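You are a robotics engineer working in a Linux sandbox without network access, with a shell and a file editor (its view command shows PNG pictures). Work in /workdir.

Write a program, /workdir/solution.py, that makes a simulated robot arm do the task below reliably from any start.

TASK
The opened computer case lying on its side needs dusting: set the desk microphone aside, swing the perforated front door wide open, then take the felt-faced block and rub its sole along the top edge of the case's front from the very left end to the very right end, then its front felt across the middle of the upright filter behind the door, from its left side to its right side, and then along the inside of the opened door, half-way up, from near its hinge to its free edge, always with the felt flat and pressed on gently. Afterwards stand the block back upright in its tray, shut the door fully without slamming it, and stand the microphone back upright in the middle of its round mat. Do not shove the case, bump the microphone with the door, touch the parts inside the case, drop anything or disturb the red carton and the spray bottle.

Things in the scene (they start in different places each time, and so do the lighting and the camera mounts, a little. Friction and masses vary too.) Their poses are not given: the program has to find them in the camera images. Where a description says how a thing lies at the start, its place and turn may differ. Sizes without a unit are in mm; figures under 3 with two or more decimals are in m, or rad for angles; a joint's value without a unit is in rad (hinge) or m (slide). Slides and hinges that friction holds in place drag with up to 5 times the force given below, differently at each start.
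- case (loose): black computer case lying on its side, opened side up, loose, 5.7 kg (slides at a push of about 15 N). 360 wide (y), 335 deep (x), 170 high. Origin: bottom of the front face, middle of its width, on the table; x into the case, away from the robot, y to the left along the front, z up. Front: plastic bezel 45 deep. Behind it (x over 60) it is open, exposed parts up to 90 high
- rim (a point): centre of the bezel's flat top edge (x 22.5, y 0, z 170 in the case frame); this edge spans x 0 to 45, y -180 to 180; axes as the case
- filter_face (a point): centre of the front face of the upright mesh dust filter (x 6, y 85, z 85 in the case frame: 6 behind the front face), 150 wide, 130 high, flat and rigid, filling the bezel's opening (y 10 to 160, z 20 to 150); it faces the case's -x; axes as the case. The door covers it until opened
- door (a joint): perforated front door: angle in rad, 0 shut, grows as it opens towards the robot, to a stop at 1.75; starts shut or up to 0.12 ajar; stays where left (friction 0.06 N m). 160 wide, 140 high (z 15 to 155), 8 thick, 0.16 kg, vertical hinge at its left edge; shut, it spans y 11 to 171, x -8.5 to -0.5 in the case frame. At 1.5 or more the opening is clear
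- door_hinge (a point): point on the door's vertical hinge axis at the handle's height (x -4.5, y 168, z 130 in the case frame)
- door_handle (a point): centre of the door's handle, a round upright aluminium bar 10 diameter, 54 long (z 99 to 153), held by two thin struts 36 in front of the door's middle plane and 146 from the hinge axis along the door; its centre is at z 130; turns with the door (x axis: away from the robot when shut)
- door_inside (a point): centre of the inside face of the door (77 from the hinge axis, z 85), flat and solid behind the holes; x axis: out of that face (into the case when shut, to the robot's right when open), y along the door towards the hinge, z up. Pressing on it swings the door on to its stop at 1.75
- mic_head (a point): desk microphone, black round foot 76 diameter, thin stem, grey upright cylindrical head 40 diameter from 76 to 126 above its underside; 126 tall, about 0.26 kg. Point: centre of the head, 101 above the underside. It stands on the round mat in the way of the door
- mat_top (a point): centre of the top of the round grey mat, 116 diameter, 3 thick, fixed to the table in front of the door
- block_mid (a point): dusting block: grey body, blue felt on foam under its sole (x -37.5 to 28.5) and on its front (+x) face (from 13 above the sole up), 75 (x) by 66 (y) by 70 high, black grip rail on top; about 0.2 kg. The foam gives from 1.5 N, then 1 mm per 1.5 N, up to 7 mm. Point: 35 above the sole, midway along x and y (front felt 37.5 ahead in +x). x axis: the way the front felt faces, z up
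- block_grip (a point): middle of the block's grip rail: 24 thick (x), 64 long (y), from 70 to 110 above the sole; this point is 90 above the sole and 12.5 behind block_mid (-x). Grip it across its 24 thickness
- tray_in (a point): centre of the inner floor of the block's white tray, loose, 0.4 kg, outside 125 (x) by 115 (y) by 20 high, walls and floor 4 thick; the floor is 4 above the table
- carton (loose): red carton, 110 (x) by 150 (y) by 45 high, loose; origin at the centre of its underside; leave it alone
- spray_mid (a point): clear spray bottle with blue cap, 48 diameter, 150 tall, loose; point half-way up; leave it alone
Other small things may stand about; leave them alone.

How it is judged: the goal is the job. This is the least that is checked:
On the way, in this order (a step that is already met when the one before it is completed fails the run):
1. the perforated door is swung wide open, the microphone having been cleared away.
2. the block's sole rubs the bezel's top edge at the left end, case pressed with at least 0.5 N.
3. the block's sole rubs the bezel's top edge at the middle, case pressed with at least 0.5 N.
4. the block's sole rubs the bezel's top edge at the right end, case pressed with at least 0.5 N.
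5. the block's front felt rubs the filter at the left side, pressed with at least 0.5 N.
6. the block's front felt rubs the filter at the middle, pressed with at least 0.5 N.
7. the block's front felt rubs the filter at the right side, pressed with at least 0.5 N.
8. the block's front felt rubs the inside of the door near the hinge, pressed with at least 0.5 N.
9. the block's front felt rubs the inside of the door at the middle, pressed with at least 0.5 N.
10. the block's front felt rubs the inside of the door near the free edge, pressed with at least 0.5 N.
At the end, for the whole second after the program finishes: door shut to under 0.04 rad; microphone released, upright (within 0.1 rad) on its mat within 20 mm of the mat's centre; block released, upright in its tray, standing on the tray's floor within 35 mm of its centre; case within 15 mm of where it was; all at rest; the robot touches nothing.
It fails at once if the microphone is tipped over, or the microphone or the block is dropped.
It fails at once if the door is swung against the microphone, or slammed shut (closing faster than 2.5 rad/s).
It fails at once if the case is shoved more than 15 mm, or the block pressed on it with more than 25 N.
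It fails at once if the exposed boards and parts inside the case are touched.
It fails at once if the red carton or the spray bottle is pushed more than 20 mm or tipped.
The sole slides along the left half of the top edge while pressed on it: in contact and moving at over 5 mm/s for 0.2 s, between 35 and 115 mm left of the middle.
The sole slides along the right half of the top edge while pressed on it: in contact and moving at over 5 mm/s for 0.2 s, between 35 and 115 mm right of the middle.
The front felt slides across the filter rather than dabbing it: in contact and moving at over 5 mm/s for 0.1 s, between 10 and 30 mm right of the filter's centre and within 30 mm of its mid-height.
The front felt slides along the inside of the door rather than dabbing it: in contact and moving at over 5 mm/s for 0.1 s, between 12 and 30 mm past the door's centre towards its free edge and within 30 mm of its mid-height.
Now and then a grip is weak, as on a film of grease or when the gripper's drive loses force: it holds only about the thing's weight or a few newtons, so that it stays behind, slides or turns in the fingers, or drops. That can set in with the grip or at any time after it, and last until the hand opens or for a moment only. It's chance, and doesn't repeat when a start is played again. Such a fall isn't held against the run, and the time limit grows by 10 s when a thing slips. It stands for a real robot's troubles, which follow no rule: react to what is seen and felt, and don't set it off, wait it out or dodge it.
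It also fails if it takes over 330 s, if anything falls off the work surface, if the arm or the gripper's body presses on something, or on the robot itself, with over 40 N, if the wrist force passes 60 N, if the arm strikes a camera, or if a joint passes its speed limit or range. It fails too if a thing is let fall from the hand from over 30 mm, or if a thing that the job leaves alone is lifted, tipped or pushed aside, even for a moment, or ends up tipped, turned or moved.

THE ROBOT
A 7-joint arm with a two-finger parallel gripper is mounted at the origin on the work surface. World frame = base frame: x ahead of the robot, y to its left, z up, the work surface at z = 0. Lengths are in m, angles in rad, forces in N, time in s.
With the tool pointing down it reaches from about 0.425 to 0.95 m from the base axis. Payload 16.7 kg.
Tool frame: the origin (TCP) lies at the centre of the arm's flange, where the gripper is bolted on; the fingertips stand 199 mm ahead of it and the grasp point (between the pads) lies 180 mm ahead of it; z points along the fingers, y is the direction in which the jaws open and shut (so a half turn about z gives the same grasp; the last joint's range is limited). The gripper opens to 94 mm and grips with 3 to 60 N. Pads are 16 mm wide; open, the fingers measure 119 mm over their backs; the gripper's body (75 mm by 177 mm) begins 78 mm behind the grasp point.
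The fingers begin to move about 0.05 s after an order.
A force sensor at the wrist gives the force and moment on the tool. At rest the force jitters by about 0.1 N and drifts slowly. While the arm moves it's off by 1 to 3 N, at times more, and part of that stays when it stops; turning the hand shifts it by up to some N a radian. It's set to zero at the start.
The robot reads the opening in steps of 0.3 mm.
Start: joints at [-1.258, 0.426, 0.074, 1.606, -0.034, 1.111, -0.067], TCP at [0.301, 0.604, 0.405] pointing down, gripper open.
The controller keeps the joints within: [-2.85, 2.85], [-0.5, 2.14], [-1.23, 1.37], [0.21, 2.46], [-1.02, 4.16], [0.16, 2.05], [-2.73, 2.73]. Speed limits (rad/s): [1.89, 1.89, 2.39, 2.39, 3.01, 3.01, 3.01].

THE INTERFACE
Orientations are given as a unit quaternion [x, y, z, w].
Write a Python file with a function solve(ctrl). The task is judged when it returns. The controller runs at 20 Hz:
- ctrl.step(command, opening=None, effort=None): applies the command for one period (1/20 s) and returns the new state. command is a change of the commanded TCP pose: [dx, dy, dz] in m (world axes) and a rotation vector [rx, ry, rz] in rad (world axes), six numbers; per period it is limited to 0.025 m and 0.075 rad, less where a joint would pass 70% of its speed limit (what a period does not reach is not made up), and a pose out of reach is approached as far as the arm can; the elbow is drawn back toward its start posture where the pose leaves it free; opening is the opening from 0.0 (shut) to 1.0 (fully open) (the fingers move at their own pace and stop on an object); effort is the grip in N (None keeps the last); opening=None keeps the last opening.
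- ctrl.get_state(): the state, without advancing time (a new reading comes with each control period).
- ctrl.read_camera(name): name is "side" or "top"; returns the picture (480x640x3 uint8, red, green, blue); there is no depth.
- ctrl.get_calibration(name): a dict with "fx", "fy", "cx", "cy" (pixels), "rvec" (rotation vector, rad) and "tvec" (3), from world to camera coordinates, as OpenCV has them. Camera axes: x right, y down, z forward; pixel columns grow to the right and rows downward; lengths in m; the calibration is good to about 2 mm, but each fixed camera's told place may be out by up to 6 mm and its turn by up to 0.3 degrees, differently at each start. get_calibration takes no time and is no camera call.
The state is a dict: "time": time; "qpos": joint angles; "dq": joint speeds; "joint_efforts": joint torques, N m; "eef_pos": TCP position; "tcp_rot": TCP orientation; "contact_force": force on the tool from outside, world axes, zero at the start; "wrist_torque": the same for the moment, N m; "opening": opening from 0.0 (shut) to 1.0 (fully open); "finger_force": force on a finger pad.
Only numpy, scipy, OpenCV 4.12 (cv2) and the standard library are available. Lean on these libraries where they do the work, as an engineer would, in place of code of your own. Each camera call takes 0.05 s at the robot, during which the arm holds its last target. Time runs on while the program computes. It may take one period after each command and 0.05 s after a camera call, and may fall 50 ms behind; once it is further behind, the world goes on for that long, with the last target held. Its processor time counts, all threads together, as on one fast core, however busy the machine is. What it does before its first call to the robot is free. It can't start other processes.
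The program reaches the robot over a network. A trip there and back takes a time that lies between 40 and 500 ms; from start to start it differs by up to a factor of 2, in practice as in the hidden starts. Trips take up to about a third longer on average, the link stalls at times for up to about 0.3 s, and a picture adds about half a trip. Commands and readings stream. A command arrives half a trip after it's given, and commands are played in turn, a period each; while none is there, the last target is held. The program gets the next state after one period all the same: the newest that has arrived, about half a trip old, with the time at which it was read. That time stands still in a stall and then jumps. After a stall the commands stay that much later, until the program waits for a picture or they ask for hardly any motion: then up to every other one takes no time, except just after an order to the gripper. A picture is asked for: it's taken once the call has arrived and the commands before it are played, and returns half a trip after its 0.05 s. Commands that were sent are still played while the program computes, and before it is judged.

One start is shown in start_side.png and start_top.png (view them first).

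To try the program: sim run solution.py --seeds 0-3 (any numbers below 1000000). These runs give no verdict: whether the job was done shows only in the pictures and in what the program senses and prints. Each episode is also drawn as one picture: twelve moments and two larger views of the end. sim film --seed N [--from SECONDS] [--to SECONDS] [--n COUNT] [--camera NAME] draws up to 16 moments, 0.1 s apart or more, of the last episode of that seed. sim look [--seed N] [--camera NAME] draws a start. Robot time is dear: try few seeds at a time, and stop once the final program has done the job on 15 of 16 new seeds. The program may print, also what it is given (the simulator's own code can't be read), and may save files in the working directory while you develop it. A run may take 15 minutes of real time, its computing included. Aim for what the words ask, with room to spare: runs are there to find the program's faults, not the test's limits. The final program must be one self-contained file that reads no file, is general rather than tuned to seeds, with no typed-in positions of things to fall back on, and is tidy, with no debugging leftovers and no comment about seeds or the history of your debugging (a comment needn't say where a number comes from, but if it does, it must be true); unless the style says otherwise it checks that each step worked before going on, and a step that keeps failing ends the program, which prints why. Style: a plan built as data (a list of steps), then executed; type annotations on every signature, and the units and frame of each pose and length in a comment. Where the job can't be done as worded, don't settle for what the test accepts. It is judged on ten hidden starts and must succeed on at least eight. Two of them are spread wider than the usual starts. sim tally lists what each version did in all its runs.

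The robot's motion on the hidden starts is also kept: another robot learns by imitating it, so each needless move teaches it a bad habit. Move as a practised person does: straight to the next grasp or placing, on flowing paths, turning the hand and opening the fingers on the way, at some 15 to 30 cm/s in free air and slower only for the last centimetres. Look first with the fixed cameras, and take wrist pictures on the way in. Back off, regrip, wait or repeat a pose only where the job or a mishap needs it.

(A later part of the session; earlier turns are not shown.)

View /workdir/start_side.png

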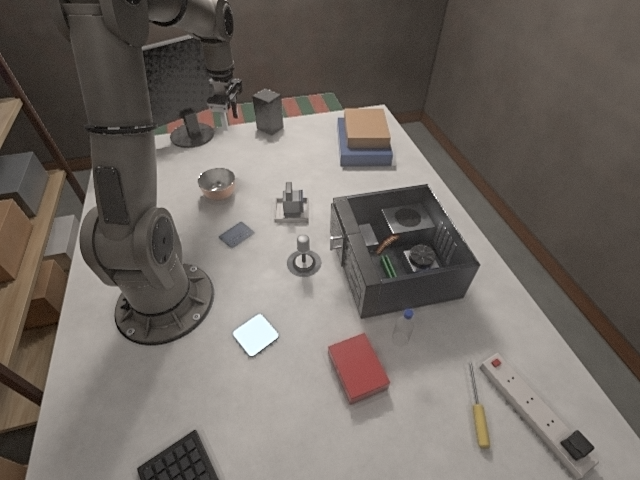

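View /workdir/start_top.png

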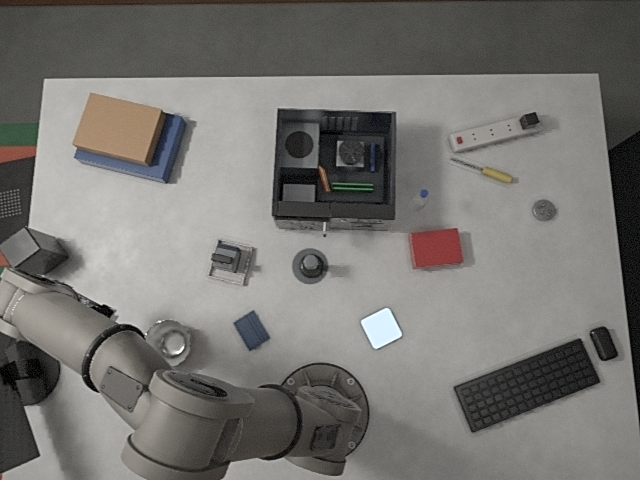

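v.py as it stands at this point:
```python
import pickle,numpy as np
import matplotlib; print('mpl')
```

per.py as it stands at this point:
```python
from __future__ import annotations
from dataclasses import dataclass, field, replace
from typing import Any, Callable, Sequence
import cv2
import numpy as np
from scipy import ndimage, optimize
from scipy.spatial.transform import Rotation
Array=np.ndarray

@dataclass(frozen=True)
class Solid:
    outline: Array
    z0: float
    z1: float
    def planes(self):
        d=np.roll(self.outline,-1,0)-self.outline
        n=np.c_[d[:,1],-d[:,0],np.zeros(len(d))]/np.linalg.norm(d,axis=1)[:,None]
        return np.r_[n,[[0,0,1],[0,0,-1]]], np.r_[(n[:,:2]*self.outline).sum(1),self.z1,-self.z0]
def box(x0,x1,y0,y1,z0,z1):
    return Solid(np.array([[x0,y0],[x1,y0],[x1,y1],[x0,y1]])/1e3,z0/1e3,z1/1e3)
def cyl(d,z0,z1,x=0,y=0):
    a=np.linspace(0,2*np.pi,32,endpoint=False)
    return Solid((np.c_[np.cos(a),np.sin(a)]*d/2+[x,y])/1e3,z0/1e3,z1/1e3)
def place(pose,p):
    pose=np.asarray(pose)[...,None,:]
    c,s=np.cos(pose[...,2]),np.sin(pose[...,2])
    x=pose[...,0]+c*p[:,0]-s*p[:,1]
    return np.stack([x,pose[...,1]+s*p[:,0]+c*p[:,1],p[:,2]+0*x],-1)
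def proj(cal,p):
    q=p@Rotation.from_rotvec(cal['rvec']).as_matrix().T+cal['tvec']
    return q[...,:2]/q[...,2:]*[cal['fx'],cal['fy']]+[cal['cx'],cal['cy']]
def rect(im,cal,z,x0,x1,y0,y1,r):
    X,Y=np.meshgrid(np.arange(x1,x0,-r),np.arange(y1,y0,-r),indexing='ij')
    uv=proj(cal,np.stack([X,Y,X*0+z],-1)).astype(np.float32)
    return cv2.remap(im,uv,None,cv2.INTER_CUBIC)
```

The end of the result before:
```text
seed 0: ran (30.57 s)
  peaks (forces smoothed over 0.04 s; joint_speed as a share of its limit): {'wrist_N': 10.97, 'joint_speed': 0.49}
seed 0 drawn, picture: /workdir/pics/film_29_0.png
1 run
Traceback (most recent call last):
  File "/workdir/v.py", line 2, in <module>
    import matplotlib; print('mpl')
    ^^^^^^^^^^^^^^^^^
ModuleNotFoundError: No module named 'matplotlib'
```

```bash
cd /workdir; cat > pl.py <<'E'
import cv2,numpy as np
COL=[(0,0,220),(0,150,0),(220,0,0),(0,0,0),(200,0,200),(0,160,200),(150,150,0)]
def plot(t,rows,fn='p.png',W=1800,H=220,marks=()):
    im=np.full((H*len(rows),W,3),255,np.uint8)
    X=lambda v:(60+(np.asarray(v)-t[0])/(t[-1]-t[0])*(W-70))
    for k,r in enumerate(rows):
        n,y=r[:2]; y=np.asarray(y,float).reshape(len(t),-1)
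        lo,hi=r[2] if len(r)>2 else (np.nanmin(y),np.nanmax(y)+1e-9)
        Y=lambda v:(k+1)*H-15-(np.clip(v,lo,hi)-lo)/(hi-lo)*(H-30)
        st=10**np.floor(np.log10((hi-lo)/2)); st*= 2 if (hi-lo)/st>10 else 1
        for v in np.arange(np.ceil(lo/st)*st,hi,st):
            cv2.line(im,(60,int(Y(v))),(W,int(Y(v))),(220,)*3); cv2.putText(im,f'{v:.3g}' if abs(v)>1e-9 else '0',(2,int(Y(v))+4),0,.4,(0,0,0))
        ts=1 if t[-1]-t[0]<45 else 5
        for v in np.arange(np.ceil(t[0]/ts)*ts,t[-1],ts):
            cv2.line(im,(int(X(v)),k*H),(int(X(v)),k*H+H-15),(230,)*3); cv2.putText(im,f'{v:g}',(int(X(v))-5,k*H+H-3),0,.35,(0,0,0))
        for j in range(y.shape[1]): cv2.polylines(im,[np.c_[X(t),Y(y[:,j])].astype(np.int32)],False,COL[j%7],1,cv2.LINE_AA)
        cv2.putText(im,n,(70,k*H+14),0,.5,(0,0,0))
    cv2.imwrite(fn,im)
E
cat > v.py <<'E'
import pickle,numpy as np
from pl import *
L=pickle.load(open('ex1.pkl','rb'))
g=lambda k:np.array([l[3][k] for l in L])
t=g('time');c=np.array([l[0] for l in L])
plot(t,[('pos',g('eef_pos')),('err mm',(c-g('eef_pos'))*1e3,(-8,8)),('F',g('contact_force'),(-5,5)),('T',g('wrist_torque')),('q',g('qpos')),('dq',g('dq'),(-.2,.2)),('op',np.c_[g('opening'),g('finger_force')/10])])
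print(np.diff(t)[:60],t[:5]); print(g('qpos')[-1],g('eef_pos')[-1])
E
python3 v.py
```

View /workdir/p.png

View /workdir/pics/film_29_0.png

```text
[0.0416 0.05   0.05   0.0584 0.0416 0.0084 0.0916 0.0584 0.0416 0.0584
 0.05   0.0416 0.05   0.05   0.0584 0.05   0.05   0.05   0.05   0.05
 0.0416 0.0584 0.05   0.05   0.05   0.05   0.05   0.0416 0.0584 0.05
 0.0416 0.05   0.0584 0.0416 0.05   0.05   0.0584 0.0416 0.0584 0.05
 0.05   0.0416 0.0584 0.05   0.05   0.0416 0.0584 0.05   0.0416 0.05
 0.0584 0.0416 0.0584 0.05   0.05   0.05   0.0416 0.0584 0.05   0.05  ] [0.0167 0.0583 0.1083 0.1583 0.2167]
[-0.00761284 -0.17339859 -0.15378152  2.19135894 -0.02801459  1.12181825
 -1.71778729] [3.50082733e-01 1.38462407e-04 4.50688803e-01]
```

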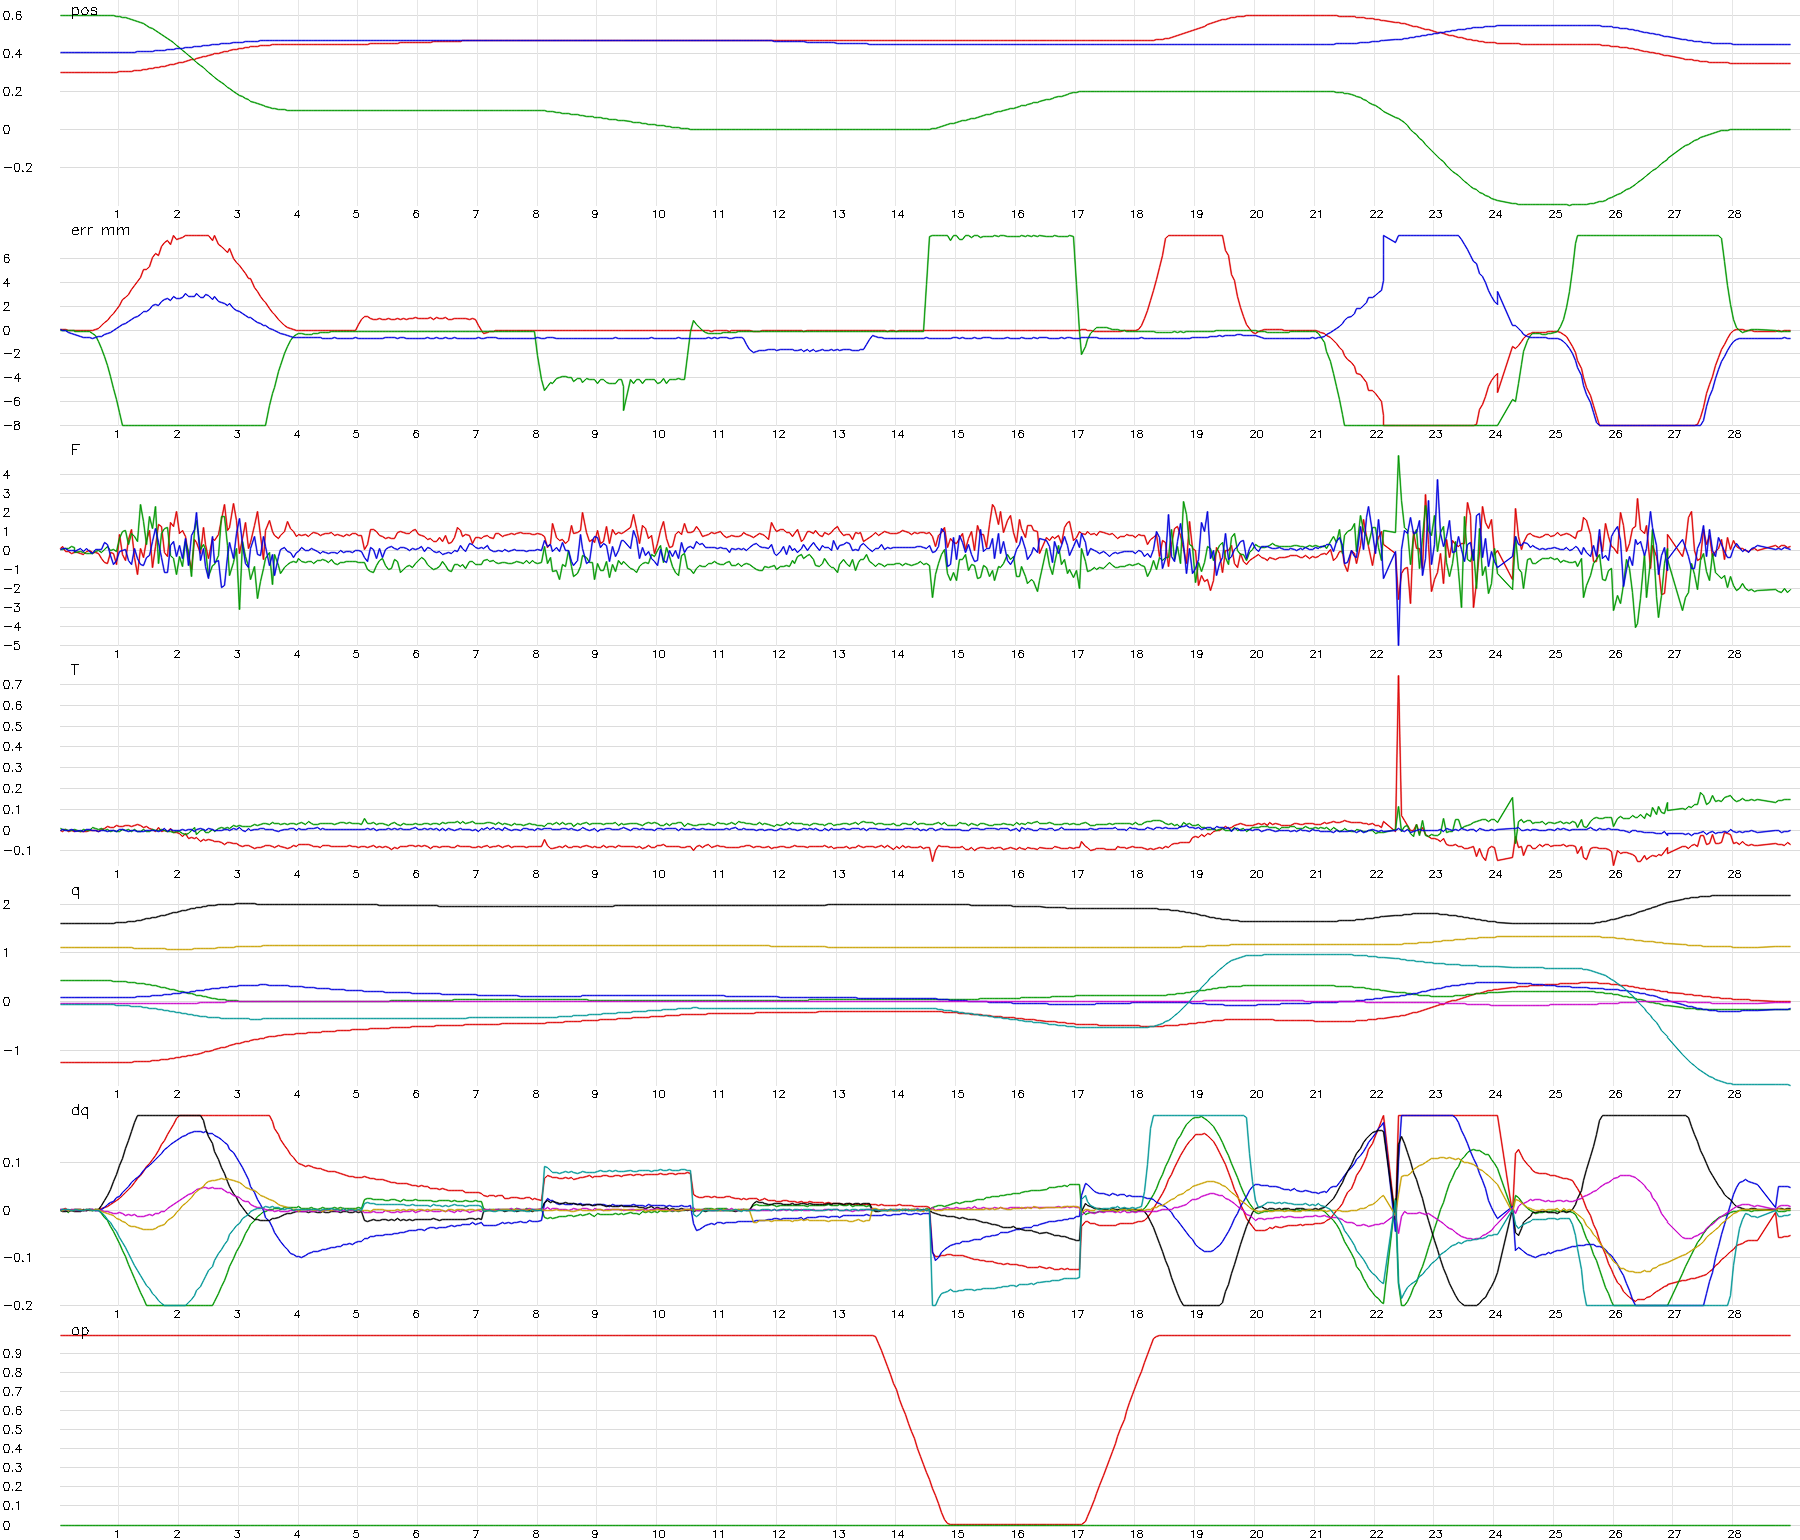

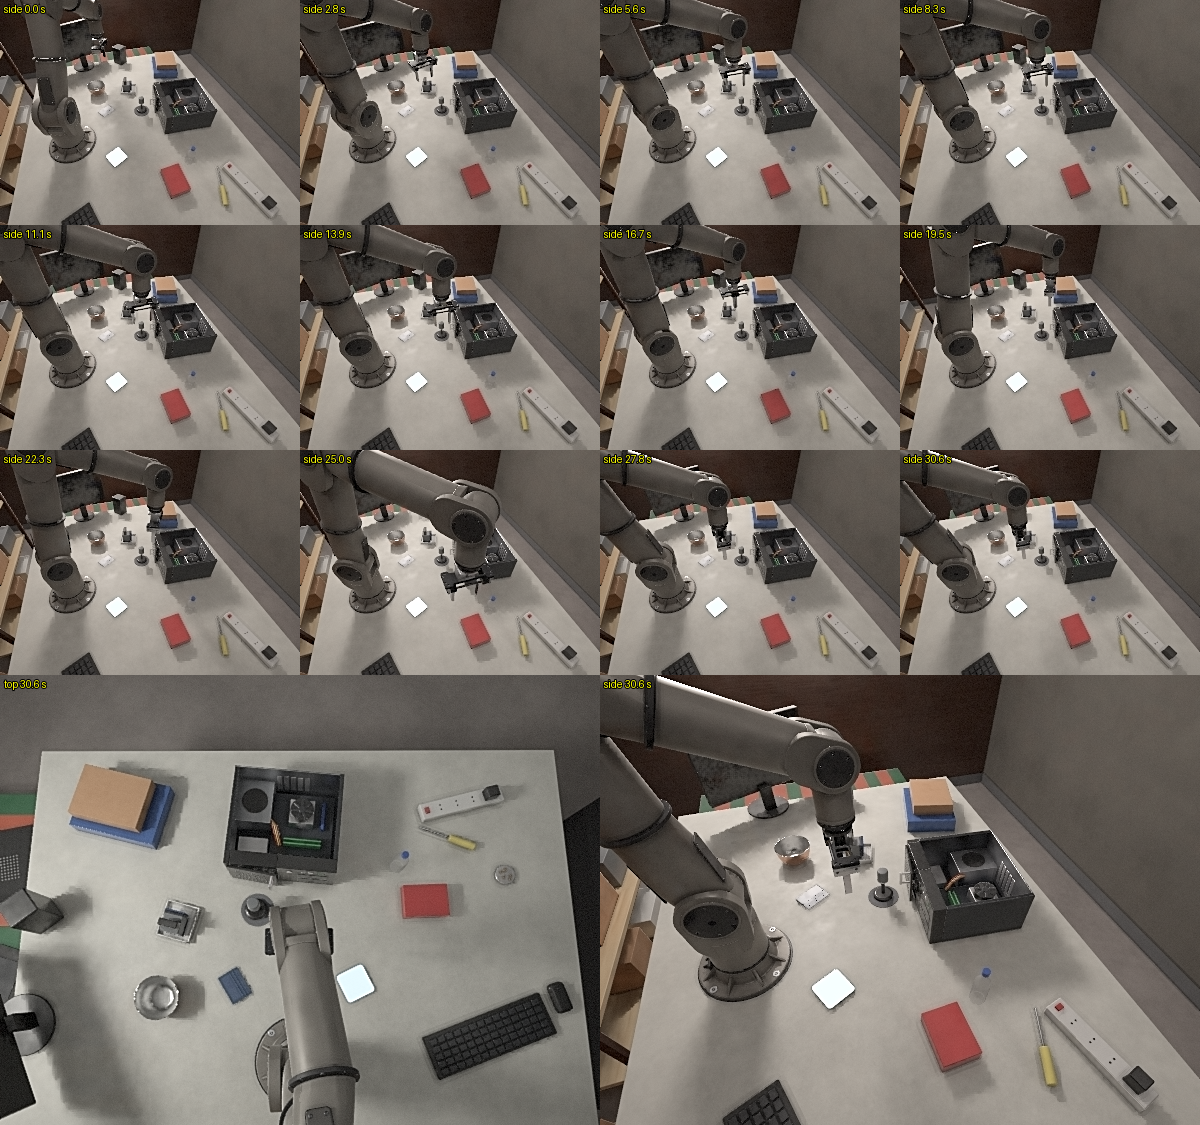

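```bash
cd /workdir; cat > per.py <<'E'
from __future__ import annotations

from dataclasses import dataclass, field, replace
from functools import cached_property
from typing import Any, Callable, Iterator, Sequence

import cv2
import numpy as np
from scipy import interpolate, ndimage, optimize
from scipy.spatial.transform import Rotation

Array = np.ndarray
MM = 1e-3
UP = np.array([0.0, 0.0, 1.0])


class Failure(Exception):
    """A step did not work."""


# ---------------------------------------------------------------- geometry

def place(pose: Array, points: Array) -> Array:
    """Points (m, 2-D or 3-D) given in a planar pose's frame, in that pose's parent frame."""
    out = np.array(points, float)
    c, s = np.cos(pose[2]), np.sin(pose[2])
    out[..., :2] = out[..., :2] @ [[c, s], [-s, c]] + pose[:2]
    return out


def local(pose: Array, points: Array) -> Array:
    """The inverse of place()."""
    out = np.array(points, float)
    c, s = np.cos(pose[2]), np.sin(pose[2])
    out[..., :2] = (out[..., :2] - pose[:2]) @ [[c, -s], [s, c]]
    return out


def heading(yaw: float) -> Array:
    """Level unit vector at a yaw (rad, world)."""
    return np.array([np.cos(yaw), np.sin(yaw), 0.0])


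def wrap(angle: float, period: float = 2 * np.pi) -> float:
    """The equivalent angle (rad) nearest to zero."""
    return (angle + period / 2) % period - period / 2


@dataclass(frozen=True)
class Prism:
    """Upright convex solid."""
    corners: Array  # m, counter-clockwise x-y outline
    bottom: float   # m
    top: float      # m

    def at(self, pose: Array) -> Prism:
        return replace(self, corners=place(pose, self.corners))

    @cached_property
    def faces(self) -> tuple[Array, Array]:
        """Outward normals and offsets (m): the sides, then the top, then the bottom."""
        side = np.roll(self.corners, -1, 0) - self.corners
        out = np.c_[side[:, 1], -side[:, 0]] / np.linalg.norm(side, axis=1, keepdims=True)
        return (np.r_[np.c_[out, np.zeros(len(out))], [UP, -UP]],
                np.r_[(out * self.corners).sum(1), self.top, -self.bottom])

    def edges(self, eye: Array) -> Array:
        """End points (m) of the edges that show from the point eye."""
        normals, offsets = self.faces
        lit = normals @ eye > offsets
        sides, before = lit[:-2], np.roll(lit[:-2], 1)
        low, high = (np.c_[self.corners, np.full(len(sides), z)] for z in (self.bottom, self.top))
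        upright = sides | before if len(sides) == 4 else sides ^ before
        return np.r_[np.stack([high, np.roll(high, -1, 0)], 1),
                     np.stack([low, np.roll(low, -1, 0)], 1)[sides],
                     np.stack([low, high], 1)[upright]]

    def hides(self, points: Array, eye: Array) -> Array:
        """Which points (m) lie in or behind this solid, seen from the point eye."""
        normals, offsets = self.faces
        rate = (eye - points) @ normals.T + 1e-12
        cross = (offsets - 0.3 * MM - points @ normals.T) / rate
        return np.where(rate < 0, cross, 0).max(1).clip(0) < np.where(rate > 0, cross, 1).min(1)


def box(x: tuple[float, float], y: tuple[float, float], z: tuple[float, float]) -> Prism:
    """Box from its extents in mm."""
    return Prism(np.array([[x[0], y[0]], [x[1], y[0]], [x[1], y[1]], [x[0], y[1]]]) * MM,
                 z[0] * MM, z[1] * MM)


def cylinder(diameter: float, z: tuple[float, float], x: float = 0, y: float = 0) -> Prism:
    """Upright cylinder from its sizes in mm."""
    turn = np.linspace(0, 2 * np.pi, int(16 + diameter / 4), endpoint=False)
    return Prism((np.c_[np.cos(turn), np.sin(turn)] * diameter / 2 + [x, y]) * MM,
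                 z[0] * MM, z[1] * MM)


# Each model is in its thing's own frame, with z = 0 on the table.
MODELS: dict[str, list[Prism]] = {
    "base": [cylinder(286, (0, 12))] + [cylinder(22, (16, 16), 90.5 * i, 90.5 * j)
                                        for i, j in ((1, 1), (1, -1), (-1, -1))],
    "case": [box((0, 335), (-180, 180), (0, 170))],
    "door": [box((-4, 4), (-157, 3), (15, 155)), cylinder(10, (99, 153), -36, -146)],
    "mat": [cylinder(116, (3, 3))],
    "mic": [cylinder(76, (3, 15)), cylinder(40, (79, 129))],
    "tray": [box((-62.5, 62.5), (-57.5, 57.5), (20, 20))],
    "block": [box((-37.5, 28.5), (-33, 33), (4, 74)), box((28.5, 37.5), (-33, 33), (17, 74)),
              box((-24.5, -0.5), (-32, 32), (74, 114))],
}
HINGE = np.array([-4.5, 168.0]) * MM  # m, case frame


# ------------------------------------------------------------------ vision

@dataclass(frozen=True)
class Camera:
    turn: Array    # rotation matrix, world to camera
    eye: Array     # m, world
    focal: Array   # pixels
    centre: Array  # pixels

    @staticmethod
    def from_calibration(told: dict[str, Any]) -> Camera:
        turn = Rotation.from_rotvec(told["rvec"]).as_matrix()
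        return Camera(turn, -turn.T @ told["tvec"], np.array([told["fx"], told["fy"]]),
                      np.array([told["cx"], told["cy"]]))

    def corrected(self, error: Array) -> Camera:
        """This camera shifted by error[:3] (m, world) and turned by error[3:] (rad)."""
        return replace(self, eye=self.eye + error[:3], turn=cv2.Rodrigues(error[3:])[0] @ self.turn)

    def project(self, points: Array) -> Array:
        """Pixels of points (m, world)."""
        seen = (points - self.eye) @ self.turn.T
        return seen[..., :2] / seen[..., 2:] * self.focal + self.centre


def sample(image: Array, pixels: Array) -> Array:
    """An image's values at a 2-D array of pixel positions."""
    return cv2.remap(image, pixels.astype(np.float32), None, cv2.INTER_CUBIC,
                     borderMode=cv2.BORDER_REPLICATE)


class Picture:
    """A camera image and its gradients of brightness and blueness."""

    def __init__(self, rgb: Array) -> None:
        self.rgb = rgb.astype(np.float32)
        self.grey = self.rgb.mean(2)
        layers = np.dstack([self.grey, 1.5 * (self.rgb[..., 2] - self.rgb[..., 0])])
        self.slopes = np.dstack([cv2.Sobel(layers, -1, 1, 0), cv2.Sobel(layers, -1, 0, 1)]) / 8

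    def contrast(self, pixels: Array, normals: Array) -> Array:
        """Edge strength across M normals at N x M pixels."""
        slopes = sample(self.slopes, pixels)
        across = slopes[..., :2] * normals[:, :1] + slopes[..., 2:] * normals[:, 1:]
        return np.hypot(across[..., 0], across[..., 1])


def outline(camera: Camera, solids: Sequence[Prism], others: Sequence[Prism] = (),
            spacing: float = 2.0) -> tuple[Array, Array]:
    """Points (m, world) about spacing pixels apart on the visible edges, and their image normals."""
    ends = np.concatenate([solid.edges(camera.eye) for solid in solids])
    span = np.diff(camera.project(ends), axis=1)[:, 0]
    length = np.linalg.norm(span, axis=1) + 1e-9
    run = np.cumsum(length)
    marks = np.arange(spacing / 2, run[-1], spacing)
    edge = np.searchsorted(run, marks)
    share = ((run[edge] - marks) / length[edge])[:, None]
    points = ends[edge, 0] * share + ends[edge, 1] * (1 - share)
    normals = span[edge, ::-1] * [1, -1] / length[edge, None]
    seen = ~np.any([solid.hides(points, camera.eye) for solid in (*solids, *others)], 0)
    return points[seen], normals[seen]


View = tuple[Camera, Picture]


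def search(views: Sequence[View], model: Sequence[Prism], centre: Array, reach: float, step: float,
           yaws: Sequence[float] = (0.0,), others: Sequence[Prism] = (),
           spacing: float = 2.0) -> tuple[float, Array]:
    """Best edge match (0 to 1) and its pose within reach (m) of centre (m, world)."""
    ticks = np.arange(-reach, reach + step / 2, step)
    shifts = np.stack(np.meshgrid(ticks, ticks, [0.0]), -1).reshape(-1, 3)
    found = []
    for yaw in yaws:
        solids = [solid.at(np.r_[centre[:2], yaw]) for solid in model]
        score = np.zeros(len(shifts))
        for camera, picture in views:
            points, normals = outline(camera, solids, others, spacing)
            if len(points):
                strength = picture.contrast(camera.project(points + shifts[:, None]), normals)
                score += np.tanh(strength / EDGE_CONTRAST).mean(1) / len(views)
        found.append((score.max(), np.r_[centre[:2] + shifts[score.argmax(), :2], yaw]))
    return max(found, key=lambda match: match[0])

EDGE_CONTRAST = 15.0

def nearest_edges(picture: Picture, pixels: Array, normals: Array, reach: float) -> tuple[Array, Array]:
    """Offset (pixels) along each normal to the strongest edge nearby, and its weight (0 to 1)."""
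    ticks = np.arange(-reach, reach + 0.01, 0.25)
    strength = picture.contrast(pixels + ticks[:, None, None] * normals, normals)
    strength = ndimage.gaussian_filter1d(strength, 1.0, axis=0)
    peaks = np.zeros(strength.shape)
    peaks[1:-1] = strength[1:-1] * (strength[1:-1] > np.maximum(strength[:-2], strength[2:]))
    best = (peaks * np.exp(-(ticks[:, None] / reach) ** 2)).argmax(0)
    return ticks[best], np.tanh(peaks[best, np.arange(len(best))] / EDGE_CONTRAST)
E
cat > kin.py <<'E'
import pickle,numpy as np
from scipy.optimize import least_squares
from scipy.spatial.transform import Rotation as R
L=pickle.load(open('ex1.pkl','rb'))
g=lambda k:np.array([l[3][k] for l in L])[::4]
q,p=g('qpos'),g('eef_pos')
def fk(x,q):
    r=R.identity(len(q));o=np.zeros((len(q),3));AX=[(0,0,-1),(0,1,0),(0,0,-1),(0,1,0),(0,0,-1),(0,1,0),(0,0,-1)]
    off=[(0,0,x[0]),(0,0,0),(x[4],x[7],x[1]),(x[5],x[8],0),(0,0,x[2]),(x[6],x[9],0),(0,0,x[3])]
    for i in range(7):
        r=r*R.from_rotvec(q[:,i:i+1]*AX[i]); o=o+r.apply(off[i])
    return o
s=least_squares(lambda x:(fk(x,q)-p).ravel(),[.4,.5,.5,.2,0,0,0,0,0,0]);print(s.x.round(4),np.abs(s.fun).max())
for z in(.27,.29,.31,.24,.45):
    s2=least_squares(lambda v:fk(s.x,np.array([[0,v[0],0,2.46,0,np.pi-2.46-v[0],0]]))[0,2]-z,[0]);v=s2.x
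    print(z,v,fk(s.x,np.array([[0,v[0],0,2.46,0,np.pi-2.46-v[0],0]])))
E
python3 kin.py
```

```text
[ 1.3088e+00  5.5680e-01  5.0080e-01  1.1662e+00  1.0000e-03  2.6600e-02
 -4.5000e-03  5.1190e-01 -5.6610e-01 -9.3000e-03] 0.006255333497495463
0.27 [0.07869021] [[ 0.31144708 -0.06355038  0.27      ]]
0.29 [0.01257047] [[ 0.30236227 -0.06355038  0.29      ]]
0.31 [-0.055791] [[ 0.29160144 -0.06355038  0.31      ]]
0.24 [0.17467491] [[ 0.32223919 -0.06355038  0.24      ]]
0.45 [-0.70891096] [[ 0.13082775 -0.06355038  0.45      ]]
```

```bash
cd /workdir; cat > kin.py <<'E'
import pickle,numpy as np,itertools
from scipy.optimize import least_squares
from scipy.spatial.transform import Rotation as R
L=pickle.load(open('ex1.pkl','rb'))
g=lambda k:np.array([l[3][k] for l in L])[::4]
q,p=g('qpos'),g('eef_pos')
def fk(x,q,sg):
    r=R.identity(len(q));o=np.zeros((len(q),3));AX=[(0,0,-1),(0,1,0),(0,0,sg[0]),(0,1,0),(0,0,sg[1]),(0,1,0),(0,0,-1)]
    off=[(0,0,x[0]),(0,0,0),(x[4],0,x[1]),(x[5],0,0),(0,0,x[2]),(0,0,0),(0,0,x[3])]
    for i in range(7):
        r=r*R.from_rotvec(q[:,i:i+1]*AX[i]); o=o+r.apply(off[i])
    return o
for sg in itertools.product((1,-1),repeat=2):
  s=least_squares(lambda x:np.r_[(fk(x,q,sg)-p).ravel(),1e-3*(x[3]-.2)],[.4,.5,.5,.2,0,0]);print(sg,s.x.round(4),np.abs(s.fun).max())
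  if np.abs(s.fun).max()<.01:
   for z in(.2,.24,.27,.29,.31,.45):
    v=least_squares(lambda v:fk(s.x,np.array([[0,v[0],0,2.46,0,np.pi-2.46-v[0],0]]),sg)[0,2]-z,[0]).x
    print(z,v,fk(s.x,np.array([[0,v[0],0,2.46,0,np.pi-2.46-v[0],0]]),sg))
E
python3 kin.py
cat >> per.py <<'E'

CAMERAS = ("top", "side")
THINGS = ("case", "mat", "mic", "tray", "block")
MOUNT_ERROR = np.array([3 * MM] * 3 + [0.003] * 3)  # m and rad, one standard deviation


class Scene:
    """Joint estimate of the camera mounting errors and the things' planar poses."""

    def __init__(self, cameras: Sequence[Camera]) -> None:
        self.told = cameras
        self.state = np.zeros(12 + 3 * len(THINGS) + 1)

    def slot(self, name: str) -> slice:
        start = 12 + 3 * THINGS.index(name)
        return slice(start, start + 3)

    def camera(self, index: int, state: Array | None = None) -> Camera:
        state = self.state if state is None else state
        return self.told[index].corrected(state[6 * index:6 * index + 6])

    def pose(self, name: str, state: Array | None = None) -> Array:
        state = self.state if state is None else state
        if name == "base":
            return np.zeros(3)
        if name == "door":
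            case = self.pose("case", state)
            return np.r_[place(case, HINGE), case[2] - state[-1]]
        return state[self.slot(name)].copy()

    def solids(self, *names: str) -> list[Prism]:
        return [solid.at(self.pose(name)) for name in names for solid in MODELS[name]]

    def views(self, pictures):
        return [(self.camera(i), picture) for i, picture in enumerate(pictures)]

    def refine(self, pictures: Sequence[Picture], names: Sequence[str], reaches: Sequence[float]) -> None:
        for reach in reaches:
            marks = []
            for index, (camera, picture) in enumerate(self.views(pictures)):
                for name in names:
                    others = self.solids(*(n for n in OCCLUDERS.get(name, ()) if n in names))
                    points, normals = outline(camera, self.solids(name), others + ARM * (name == "base"))
                    pixels = camera.project(points)
                    offset, weight = nearest_edges(picture, pixels, normals, reach)
                    marks.append((index, name, local(self.pose(name), points), normals,
                                  (pixels * normals).sum(1) + offset, weight))
            self.marks=marks
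            def misses(state: Array) -> Array:
                cameras = [self.camera(i, state) for i in range(2)]
                return np.concatenate([
                    (cameras[i].project(place(self.pose(name, state), points)) * normals).sum(1) - found
                    for i, name, points, normals, found, _ in marks])

            slopes = optimize.approx_fprime(self.state, misses, 1e-6)
            miss = misses(self.state)
            trust = np.concatenate([m[-1] * min(1,(60/len(m[-1]))**.5) for m in marks]) / 1.0 ** 2
            prior = np.r_[MOUNT_ERROR, MOUNT_ERROR, np.full(len(self.state) - 12, 0.1)] ** -2.0
            prior[[self.slot(n).stop-1 for n in ("mat","mic")]]=1e9
            pull = np.r_[self.state[:12], np.zeros(len(self.state) - 12)] * prior
            change = np.zeros(len(self.state))
            for _ in range(5):
                weight = trust / (1 + ((miss + slopes @ change) / (0.3 * reach)) ** 2)
                information = slopes.T * weight @ slopes + np.diag(prior)
                change = -np.linalg.solve(information, slopes.T @ (weight * miss) + pull)
            self.state += change
            self.covariance = np.linalg.inv(information)

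OCCLUDERS={"door":("case",),"case":("door","mic"),"mat":("mic",),"tray":("block","case","mic"),"block":("case","mic")}
ARM=[cylinder(190,(0,400)),cylinder(190,(100,600),-40,110)]

GRID=4*MM
def table_grid():
    return np.stack(np.meshgrid(np.arange(0.15,1.05,GRID),np.arange(-.75,.75,GRID),[0.],indexing='ij'),-1)[:,:,0]

def survey(cameras,pictures):
    sc=Scene(cameras)
    grid=table_grid()
    for i,(cam,pic) in enumerate(sc.views(pictures)):
        _,p=search([(cam,pic)],MODELS['base'],np.zeros(2),18*MM,1.5*MM,others=ARM)
        sc.state[6*i:6*i+2]=-p[:2]
    sc.refine(pictures,['base'],[2,1.5])
    top=sc.views(pictures)[0]
    grey=sample(top[1].grey,top[0].project(grid+UP*.17))
    dark=ndimage.uniform_filter(grey,(int(.335/GRID),int(.36/GRID)),mode='constant',cval=np.median(grey))
    mid=grid[np.unravel_index(dark.argmin(),dark.shape)]
    centred=[s.at(np.array([-.1675,0,0])) for s in MODELS['case']]
    q,p=search(sc.views(pictures),centred,mid,48*MM,6*MM,np.arange(-.6,.61,.04),spacing=8)
    sc.state[sc.slot('case')]=np.r_[place(p,np.array([-.1675,0])),p[2]]
    sc.refine(pictures,['base','case'],[5,3,2])
    Q={'case':q}
    case=sc.pose('case'); views=sc.views(pictures)
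    Q['door'],p=search(views,MODELS['door'],place(case,HINGE),0,1,case[2]-np.arange(0,.2,.01),sc.solids('case'),1)
    sc.state[-1]=case[2]-p[2]
    _,p=search(views,MODELS['mat'],place(case,np.array([-.14,.085])),.12,3*MM,spacing=3)
    Q['mic'],m=search(views,MODELS['mic'],p,36*MM,2*MM)
    sc.state[sc.slot('mic')]=m
    Q['mat'],p=search(views,MODELS['mat'],p,12*MM,2*MM,others=sc.solids('mic'))
    sc.state[sc.slot('mat')]=p
    # block
    top=views[0]
    grey=np.log(sample(top[1].grey,top[0].project(grid+UP*.07))+5)
    blob=ndimage.gaussian_filter(grey,.03/GRID)-ndimage.gaussian_filter(grey,.06/GRID)
    r=np.hypot(grid[...,0],grid[...,1])
    inc=local(case,grid)
    ok=(r>.35)&(r<.95)&~((inc[...,0]>-.05)&(abs(inc[...,1])<.22))&(np.linalg.norm(grid[...,:2]-p[:2],axis=-1)>.08)
    c=(blob==ndimage.minimum_filter(blob,15))&ok&(blob<-.03)
    cands=[search(views,MODELS['block'],s,25*MM,5*MM,np.arange(-np.pi,np.pi,np.pi/12),spacing=4) for s in grid[c]]
    cands.sort(key=lambda m:-m[0]); Q['c']=[round(m[0],2) for m in cands]
    p=cands[0][1]
    two=[search(views,MODELS['block'],p,15*MM,2.5*MM,p[2]+k*np.pi/2+np.arange(-.2,.21,.1)) for k in range(4)]
    Q['k']=[round(m[0],2) for m in two]
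    Q['block'],p=max(two,key=lambda m:m[0]); p[2]=wrap(p[2])
    sc.state[sc.slot('block')]=p
    Q['tray'],p=search(views,MODELS['tray'],p,30*MM,2.5*MM,p[2]+np.arange(-.4,.41,.05),sc.solids('block'))
    sc.state[sc.slot('tray')]=p
    sc.refine(pictures,list(MODELS),[2,1.5,1.5])
    sc.Q=Q
    return sc
E
cat > tp.py <<'E'
from per import *
import pickle,time,sys
np.set_printoptions(precision=1,suppress=True,linewidth=200)
S=[]
for i in range(28):
    d=pickle.load(open(f'data/s{i}.pkl','rb'))
    t=time.process_time()
    pics=[Picture(d[n][0]) for n in CAMERAS]
    sc=survey([Camera.from_calibration(d[n+'_cal']) for n in CAMERAS],pics)
    c=sc.pose('case')
    print(i,f'{time.process_time()-t:.1f}s','case',c*1e3,'door %.3f'%sc.state[-1],'mat',local(c,sc.pose('mat')[:2])*1e3,'mic',(sc.pose('mic')-sc.pose('mat'))[:2]*1e3,'blk',sc.pose('block')*1e3,(local(sc.pose('tray'),sc.pose('block'))-[0,0,sc.pose('tray')[2]])*1e3,*[f'{k}:{np.round(v,2)*100}' for k,v in sc.Q.items()])
    S.append((sc,pics))
print(np.mean([s.state[:12] for s,_ in S],0)*1e3,np.std([s.state[:12] for s,_ in S],0)*1e3, np.sqrt(np.diag(sc.covariance))*1e3)
pickle.dump(S,open('S.pkl','wb'))
E
OMP_NUM_THREADS=1 python3 tp.py
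```

```text
(1, 1) [ 5.59875e+01  8.33800e-01  2.07000e-02  5.72699e+01 -9.04000e-02
 -1.01450e+00] 0.27044317333961
(1, -1) [-2.7128  0.5916  0.3066 -2.302  -0.0491 -0.4548] 0.26523955483672035
(-1, 1) [0.739  0.5546 0.5061 0.5889 0.0029 0.03  ] 0.08721461247389306
(-1, -1) [-1.9464  0.5102  0.5699 -2.2951  0.0077  0.1702] 0.06367296199054359
0 2.3s case [602.5  61.2 -99.9] door 0.093 mat [-111.7   70.6] mic [0.9 6. ] blk [  497.2  -465.8 -1610.6] [ 16.2 -30.4 -54.8] case:71.0 door:79.0 mic:78.0 mat:97.0 c:[38. 36. 35. 34. 25. 24. 22. 20.] k:[39. 26. 35. 32.] block:39.0 tray:62.0
1 2.2s case [513.5 113.2  87.2] door 0.030 mat [-118.5   78.1] mic [ 1.7 -5.4] blk [ 405.6 -487.7  -14.1] [ -4.8   5.7 132.4] case:65.0 door:60.0 mic:65.0 mat:93.0 c:[54. 51. 42. 37. 30. 26. 24. 11.] k:[57. 46. 49. 46.] block:56.99999999999999 tray:71.0
2 2.5s case [591.5  -6.3 -83.5] door 0.070 mat [-114.4   56.3] mic [-2.6  2. ] blk [484.1 504.6 253.3] [  5.6   9.4 -25.3] case:78.0 door:82.0 mic:72.0 mat:98.0 c:[68. 41. 41. 40. 39. 38. 35. 34. 33. 32. 32. 29. 25. 21.] k:[72. 60. 61. 58.] block:72.0 tray:80.0
3 2.1s case [552.8 -39.4  14.2] door 0.013 mat [-119.2   65.9] mic [ 3.  -3.7] blk [ 428.5 -366.7  332.2] [ 12.  -3. 114.] case:75.0 door:77.0 mic:81.0 mat:95.0 c:[55. 43. 34. 33. 27. 24. 22. 11.] k:[63. 48. 53. 49.] block:63.0 tray:77.0
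4 1.8s case [617.8  33.4 -89.1] door 0.069 mat [-119.5   77.4] mic [ 4.3 -0. ] blk [ 411.5 -324.2   58.7] [16.   2.2 11.9] case:70.0 door:73.0 mic:71.0 mat:97.0 c:[56. 46. 37. 32. 25. 21. 20.] k:[58. 46. 51. 43.] block:57.99999999999999 tray:70.0
5 1.7s case [598.  -49.9 -48.6] door 0.003 mat [-119.7   62.7] mic [-4.8  7.1] blk [ 765.6  528.2 1297.7] [ 18.4 -11.  -23.6] case:66.0 door:69.0 mic:77.0 mat:94.0 c:[59. 53. 50. 40. 40. 38. 37. 34. 34. 29. 24. 22.] k:[61. 55. 60. 52.] block:61.0 tray:61.0
6 1.7s case [589.3 -13.1 -25.3] door 0.116 mat [-115.8   72.8] mic [ 1.8 -4.1] blk [387.6 471.  363.3] [-13.8  -2.9  81.2] case:65.0 door:66.0 mic:73.0 mat:95.0 c:[65. 39. 37. 32. 29. 27. 26. 24. 21. 19. 12.  7.] k:[68. 57. 60. 59.] block:68.0 tray:67.0
7 1.6s case [548.  123.5 -53.7] door 0.033 mat [-111.9   49.7] mic [3.3 0.1] blk [ 355.2 -373.2 -167.1] [ -12.7    5.  -113.8] case:73.0 door:73.0 mic:75.0 mat:98.0 c:[51. 38. 34. 33. 28. 25. 24. 13. 10.] k:[61. 45. 50. 43.] block:61.0 tray:66.0
8 1.6s case [580.8  91.   54.4] door 0.102 mat [-119.7   65.3] mic [-4.9  0.1] blk [ 341.8 -295.1  -21.3] [  -2.5    0.4 -123.2] case:69.0 door:75.0 mic:72.0 mat:95.0 c:[60. 52. 43. 37. 36. 34. 34. 33. 30. 26. 20. 17.] k:[61. 47. 50. 43.] block:61.0 tray:60.0
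9 1.5s case [526.7  81.7  50.7] door 0.084 mat [-111.8   78.9] mic [-5.2 -0.4] blk [  350.8   314.9 -3219. ] [  30.    25.5 -154.6] case:69.0 door:69.0 mic:74.0 mat:90.0 c:[41. 40. 38. 35. 31. 26. 21. 14.  9.] k:[41. 42. 39. 38.] block:42.0 tray:51.0
10 1.9s case [ 563.6 -121.8  -71.5] door 0.059 mat [-123.3   73.4] mic [-0.8  5.7] blk [ 425.6 -401.3  315.4] [ 8.7 -1.9 22.9] case:56.99999999999999 door:59.0 mic:57.99999999999999 mat:90.0 c:[54. 45. 40. 40. 34. 34. 33. 33. 33. 29. 24. 22.] k:[55. 44. 49. 42.] block:55.00000000000001 tray:72.0
11 1.9s case [563.8 -91.7 -93.3] door 0.017 mat [-111.6   51.8] mic [5.7 1.5] blk [ 403.9 -300.1   48.8] [ -5.6   1.8 -49.2] case:68.0 door:70.0 mic:70.0 mat:96.0 c:[54. 46. 33. 24. 22. 10.] k:[55. 44. 48. 41.] block:55.00000000000001 tray:71.0
12 2.0s case [505.6 103.8 -68.5] door 0.036 mat [-121.7   71.7] mic [4.9 4.7] blk [ 795.3 -492.5  620.7] [  -0.7   37.  -221.6] case:64.0 door:57.99999999999999 mic:76.0 mat:91.0 c:[41. 36. 35. 27. 25. 25. 23. 12.] k:[40. 34. 40. 36.] block:40.0 tray:46.0
13 2.6s case [574.  -75.3 -50.8] door 0.007 mat [-111.5   70.2] mic [6.  7.2] blk [519.  379.4  57.3] [ 8.8 10.3 22.7] case:70.0 door:66.0 mic:73.0 mat:94.0 c:[64. 56. 49. 38. 36. 35. 33. 32. 31. 29. 29. 28. 22. 22.] k:[67. 55. 54. 52.] block:67.0 tray:76.0
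14 2.1s case [535.   56.8  73.2] door 0.076 mat [-117.2   75.5] mic [-0.6  1.4] blk [ 436.7 -332.9  150.6] [ 8.8  4.  47.4] case:78.0 door:61.0 mic:75.0 mat:95.0 c:[55. 54. 47. 38. 34. 32. 26. 24. 23.] k:[58. 47. 49. 45.] block:57.99999999999999 tray:75.0
15 1.8s case [547.  -10.7 -95.4] door 0.068 mat [-123.2   73.4] mic [-0.6  6.7] blk [ 752.1  614.6 -814.3] [ -30.1    4.8 -479.7] case:71.0 door:64.0 mic:73.0 mat:95.0 c:[52. 51. 51. 47. 42. 42. 39. 37. 33. 31. 30. 26. 23. 21. 12.] k:[52. 49. 49. 49.] block:52.0 tray:45.0
16 1.4s case [566.1  21.7 -33.7] door 0.075 mat [-125.   79.] mic [-6.   4.7] blk [  763.    541.9 -1870.1] [-24.7   9.1 -61.9] case:67.0 door:57.99999999999999 mic:76.0 mat:91.0 c:[56. 53. 41. 36. 34. 25. 20.] k:[57. 48. 56. 55.] block:56.99999999999999 tray:62.0
17 2.0s case [552.1  -3.  -26.2] door 0.027 mat [-119.3   64.2] mic [ 2.3 -5.6] blk [ 455.6 -409.9 -188.4] [ -5.1   4.2 127.6] case:68.0 door:60.0 mic:63.0 mat:94.0 c:[50. 49. 45. 44. 42. 39. 36. 34. 34. 33. 30. 29. 21. 20. 19.] k:[51. 39. 42. 38.] block:51.0 tray:63.0
18 1.8s case [555.  -47.7 -89.3] door 0.111 mat [-116.5   70.6] mic [-0.9 -4.6] blk [ 415.9 -418.4 -295.9] [ 8.4  6.7 91.9] case:75.0 door:67.0 mic:76.0 mat:96.0 c:[52. 51. 44. 41. 40. 37. 36. 32. 32. 30. 26. 23.] k:[62. 48. 52. 48.] block:62.0 tray:69.0
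19 2.0s case [582.1 119.5 -86.5] door 0.035 mat [-114.2   76.4] mic [-1.6  7. ] blk [ 442.4 -462.3  239.6] [-3.  10.7 82.2] case:79.0 door:72.0 mic:74.0 mat:94.0 c:[57. 49. 40. 39. 35. 33. 32. 29. 29. 27. 25. 23. 20. 15. 11.] k:[60. 46. 52. 46.] block:60.0 tray:72.0
20 1.6s case [545.9   6.6   4.7] door 0.045 mat [-124.2   53. ] mic [ 2.1 -0.4] blk [  429.5   300.6 -2547.4] [ 39.8  10.6 140.1] case:79.0 door:79.0 mic:74.0 mat:98.0 c:[58. 50. 45. 32. 30. 29. 24. 23. 17. 10.] k:[59. 51. 50. 53.] block:59.0 tray:71.0
21 2.1s case [612.   13.5 -84.8] door 0.074 mat [-110.7   64.5] mic [6.2 3.6] blk [391.5 307.6 105.2] [   6.     4.8 -107.4] case:76.0 door:72.0 mic:74.0 mat:95.0 c:[61. 48. 40. 37. 37. 36. 33. 31. 29. 28. 27. 23. 23. 19.] k:[64. 54. 60. 53.] block:64.0 tray:70.0
22 1.5s case [597.6   8.3  27.5] door 0.053 mat [-110.7   79.5] mic [-5.  -0.3] blk [ 379.1 -387.8  -94.7] [-11.7  -5.4  37.1] case:66.0 door:66.0 mic:71.0 mat:98.0 c:[46. 43. 40. 34. 33. 31. 25. 20.] k:[54. 43. 43. 42.] block:54.0 tray:63.0
23 1.5s case [526.2   3.7 -79.9] door 0.077 mat [-112.5   57. ] mic [2.1 0. ] blk [ 295.8 -477.6 1632.5] [16.6 24.9 -6.2] case:67.0 door:75.0 mic:75.0 mat:93.0 c:[41. 40. 34. 29. 20. 15. 12.] k:[42. 32. 39. 27.] block:42.0 tray:64.0
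24 1.9s case [517.9  55.6   1.8] door 0.068 mat [-116.8   79.7] mic [2.9 5.5] blk [ 402.6  352.6 -271. ] [  -0.4    5.3 -105.2] case:73.0 door:76.0 mic:78.0 mat:94.0 c:[55. 42. 41. 40. 39. 38. 35. 33. 33. 32. 31. 25. 18. 15. 12.] k:[75. 62. 67. 60.] block:75.0 tray:69.0
25 1.7s case [558.7 -98.5 -30.4] door -0.004 mat [-122.2   83. ] mic [-4.6 -2.6] blk [  749.2   519.7 -1796.8] [-26.7   3.9  42.5] case:64.0 door:53.0 mic:68.0 mat:87.0 c:[54. 51. 47. 45. 45. 42. 36. 33. 33. 32. 30. 26. 23. 21.] k:[55. 45. 54. 50.] block:55.00000000000001 tray:53.0
26 1.6s case [ 545.3 -130.3   38.4] door 0.096 mat [-116.7   71.4] mic [ 0.9 -2.9] blk [  779.8   512.7 -1834. ] [ 14.7   5.8 -22. ] case:62.0 door:61.0 mic:68.0 mat:98.0 c:[52. 51. 46. 39. 38. 37. 34. 32. 31. 25. 23. 21. 10.] k:[53. 44. 53. 39.] block:53.0 tray:64.0
27 1.3s case [585.    7.9 -37.3] door 0.110 mat [-113.5   48.9] mic [-2.5  6.6] blk [ 192.3  372.7 1660.8] [ 4.6 30.6 32.6] case:64.0 door:70.0 mic:74.0 mat:94.0 c:[44. 40. 35. 33. 25. 22. 21.] k:[46. 37. 40. 38.] block:46.0 tray:56.99999999999999
[-1.8  0.2  4.8  0.2  0.   1.5 -1.4 -1.2  1.8 -1.5 -0.  -0.2] [1.3 1.3 1.6 2.2 2.1 1.4 1.3 1.5 1.8 1.7 1.6 1.5] [ 2.4  2.5  1.9  1.5  1.7  2.1  2.1  1.7  1.7  1.7  1.7  1.8  0.8  1.4  2.9  0.7  1.2  0.   0.8  1.2  0.   1.3  1.1 19.4  1.2  1.1 25.1  4.6]
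/workdir/per.py:310: RuntimeWarning: invalid value encountered in log
  grey=np.log(sample(top[1].grey,top[0].project(grid+UP*.07))+5)
```

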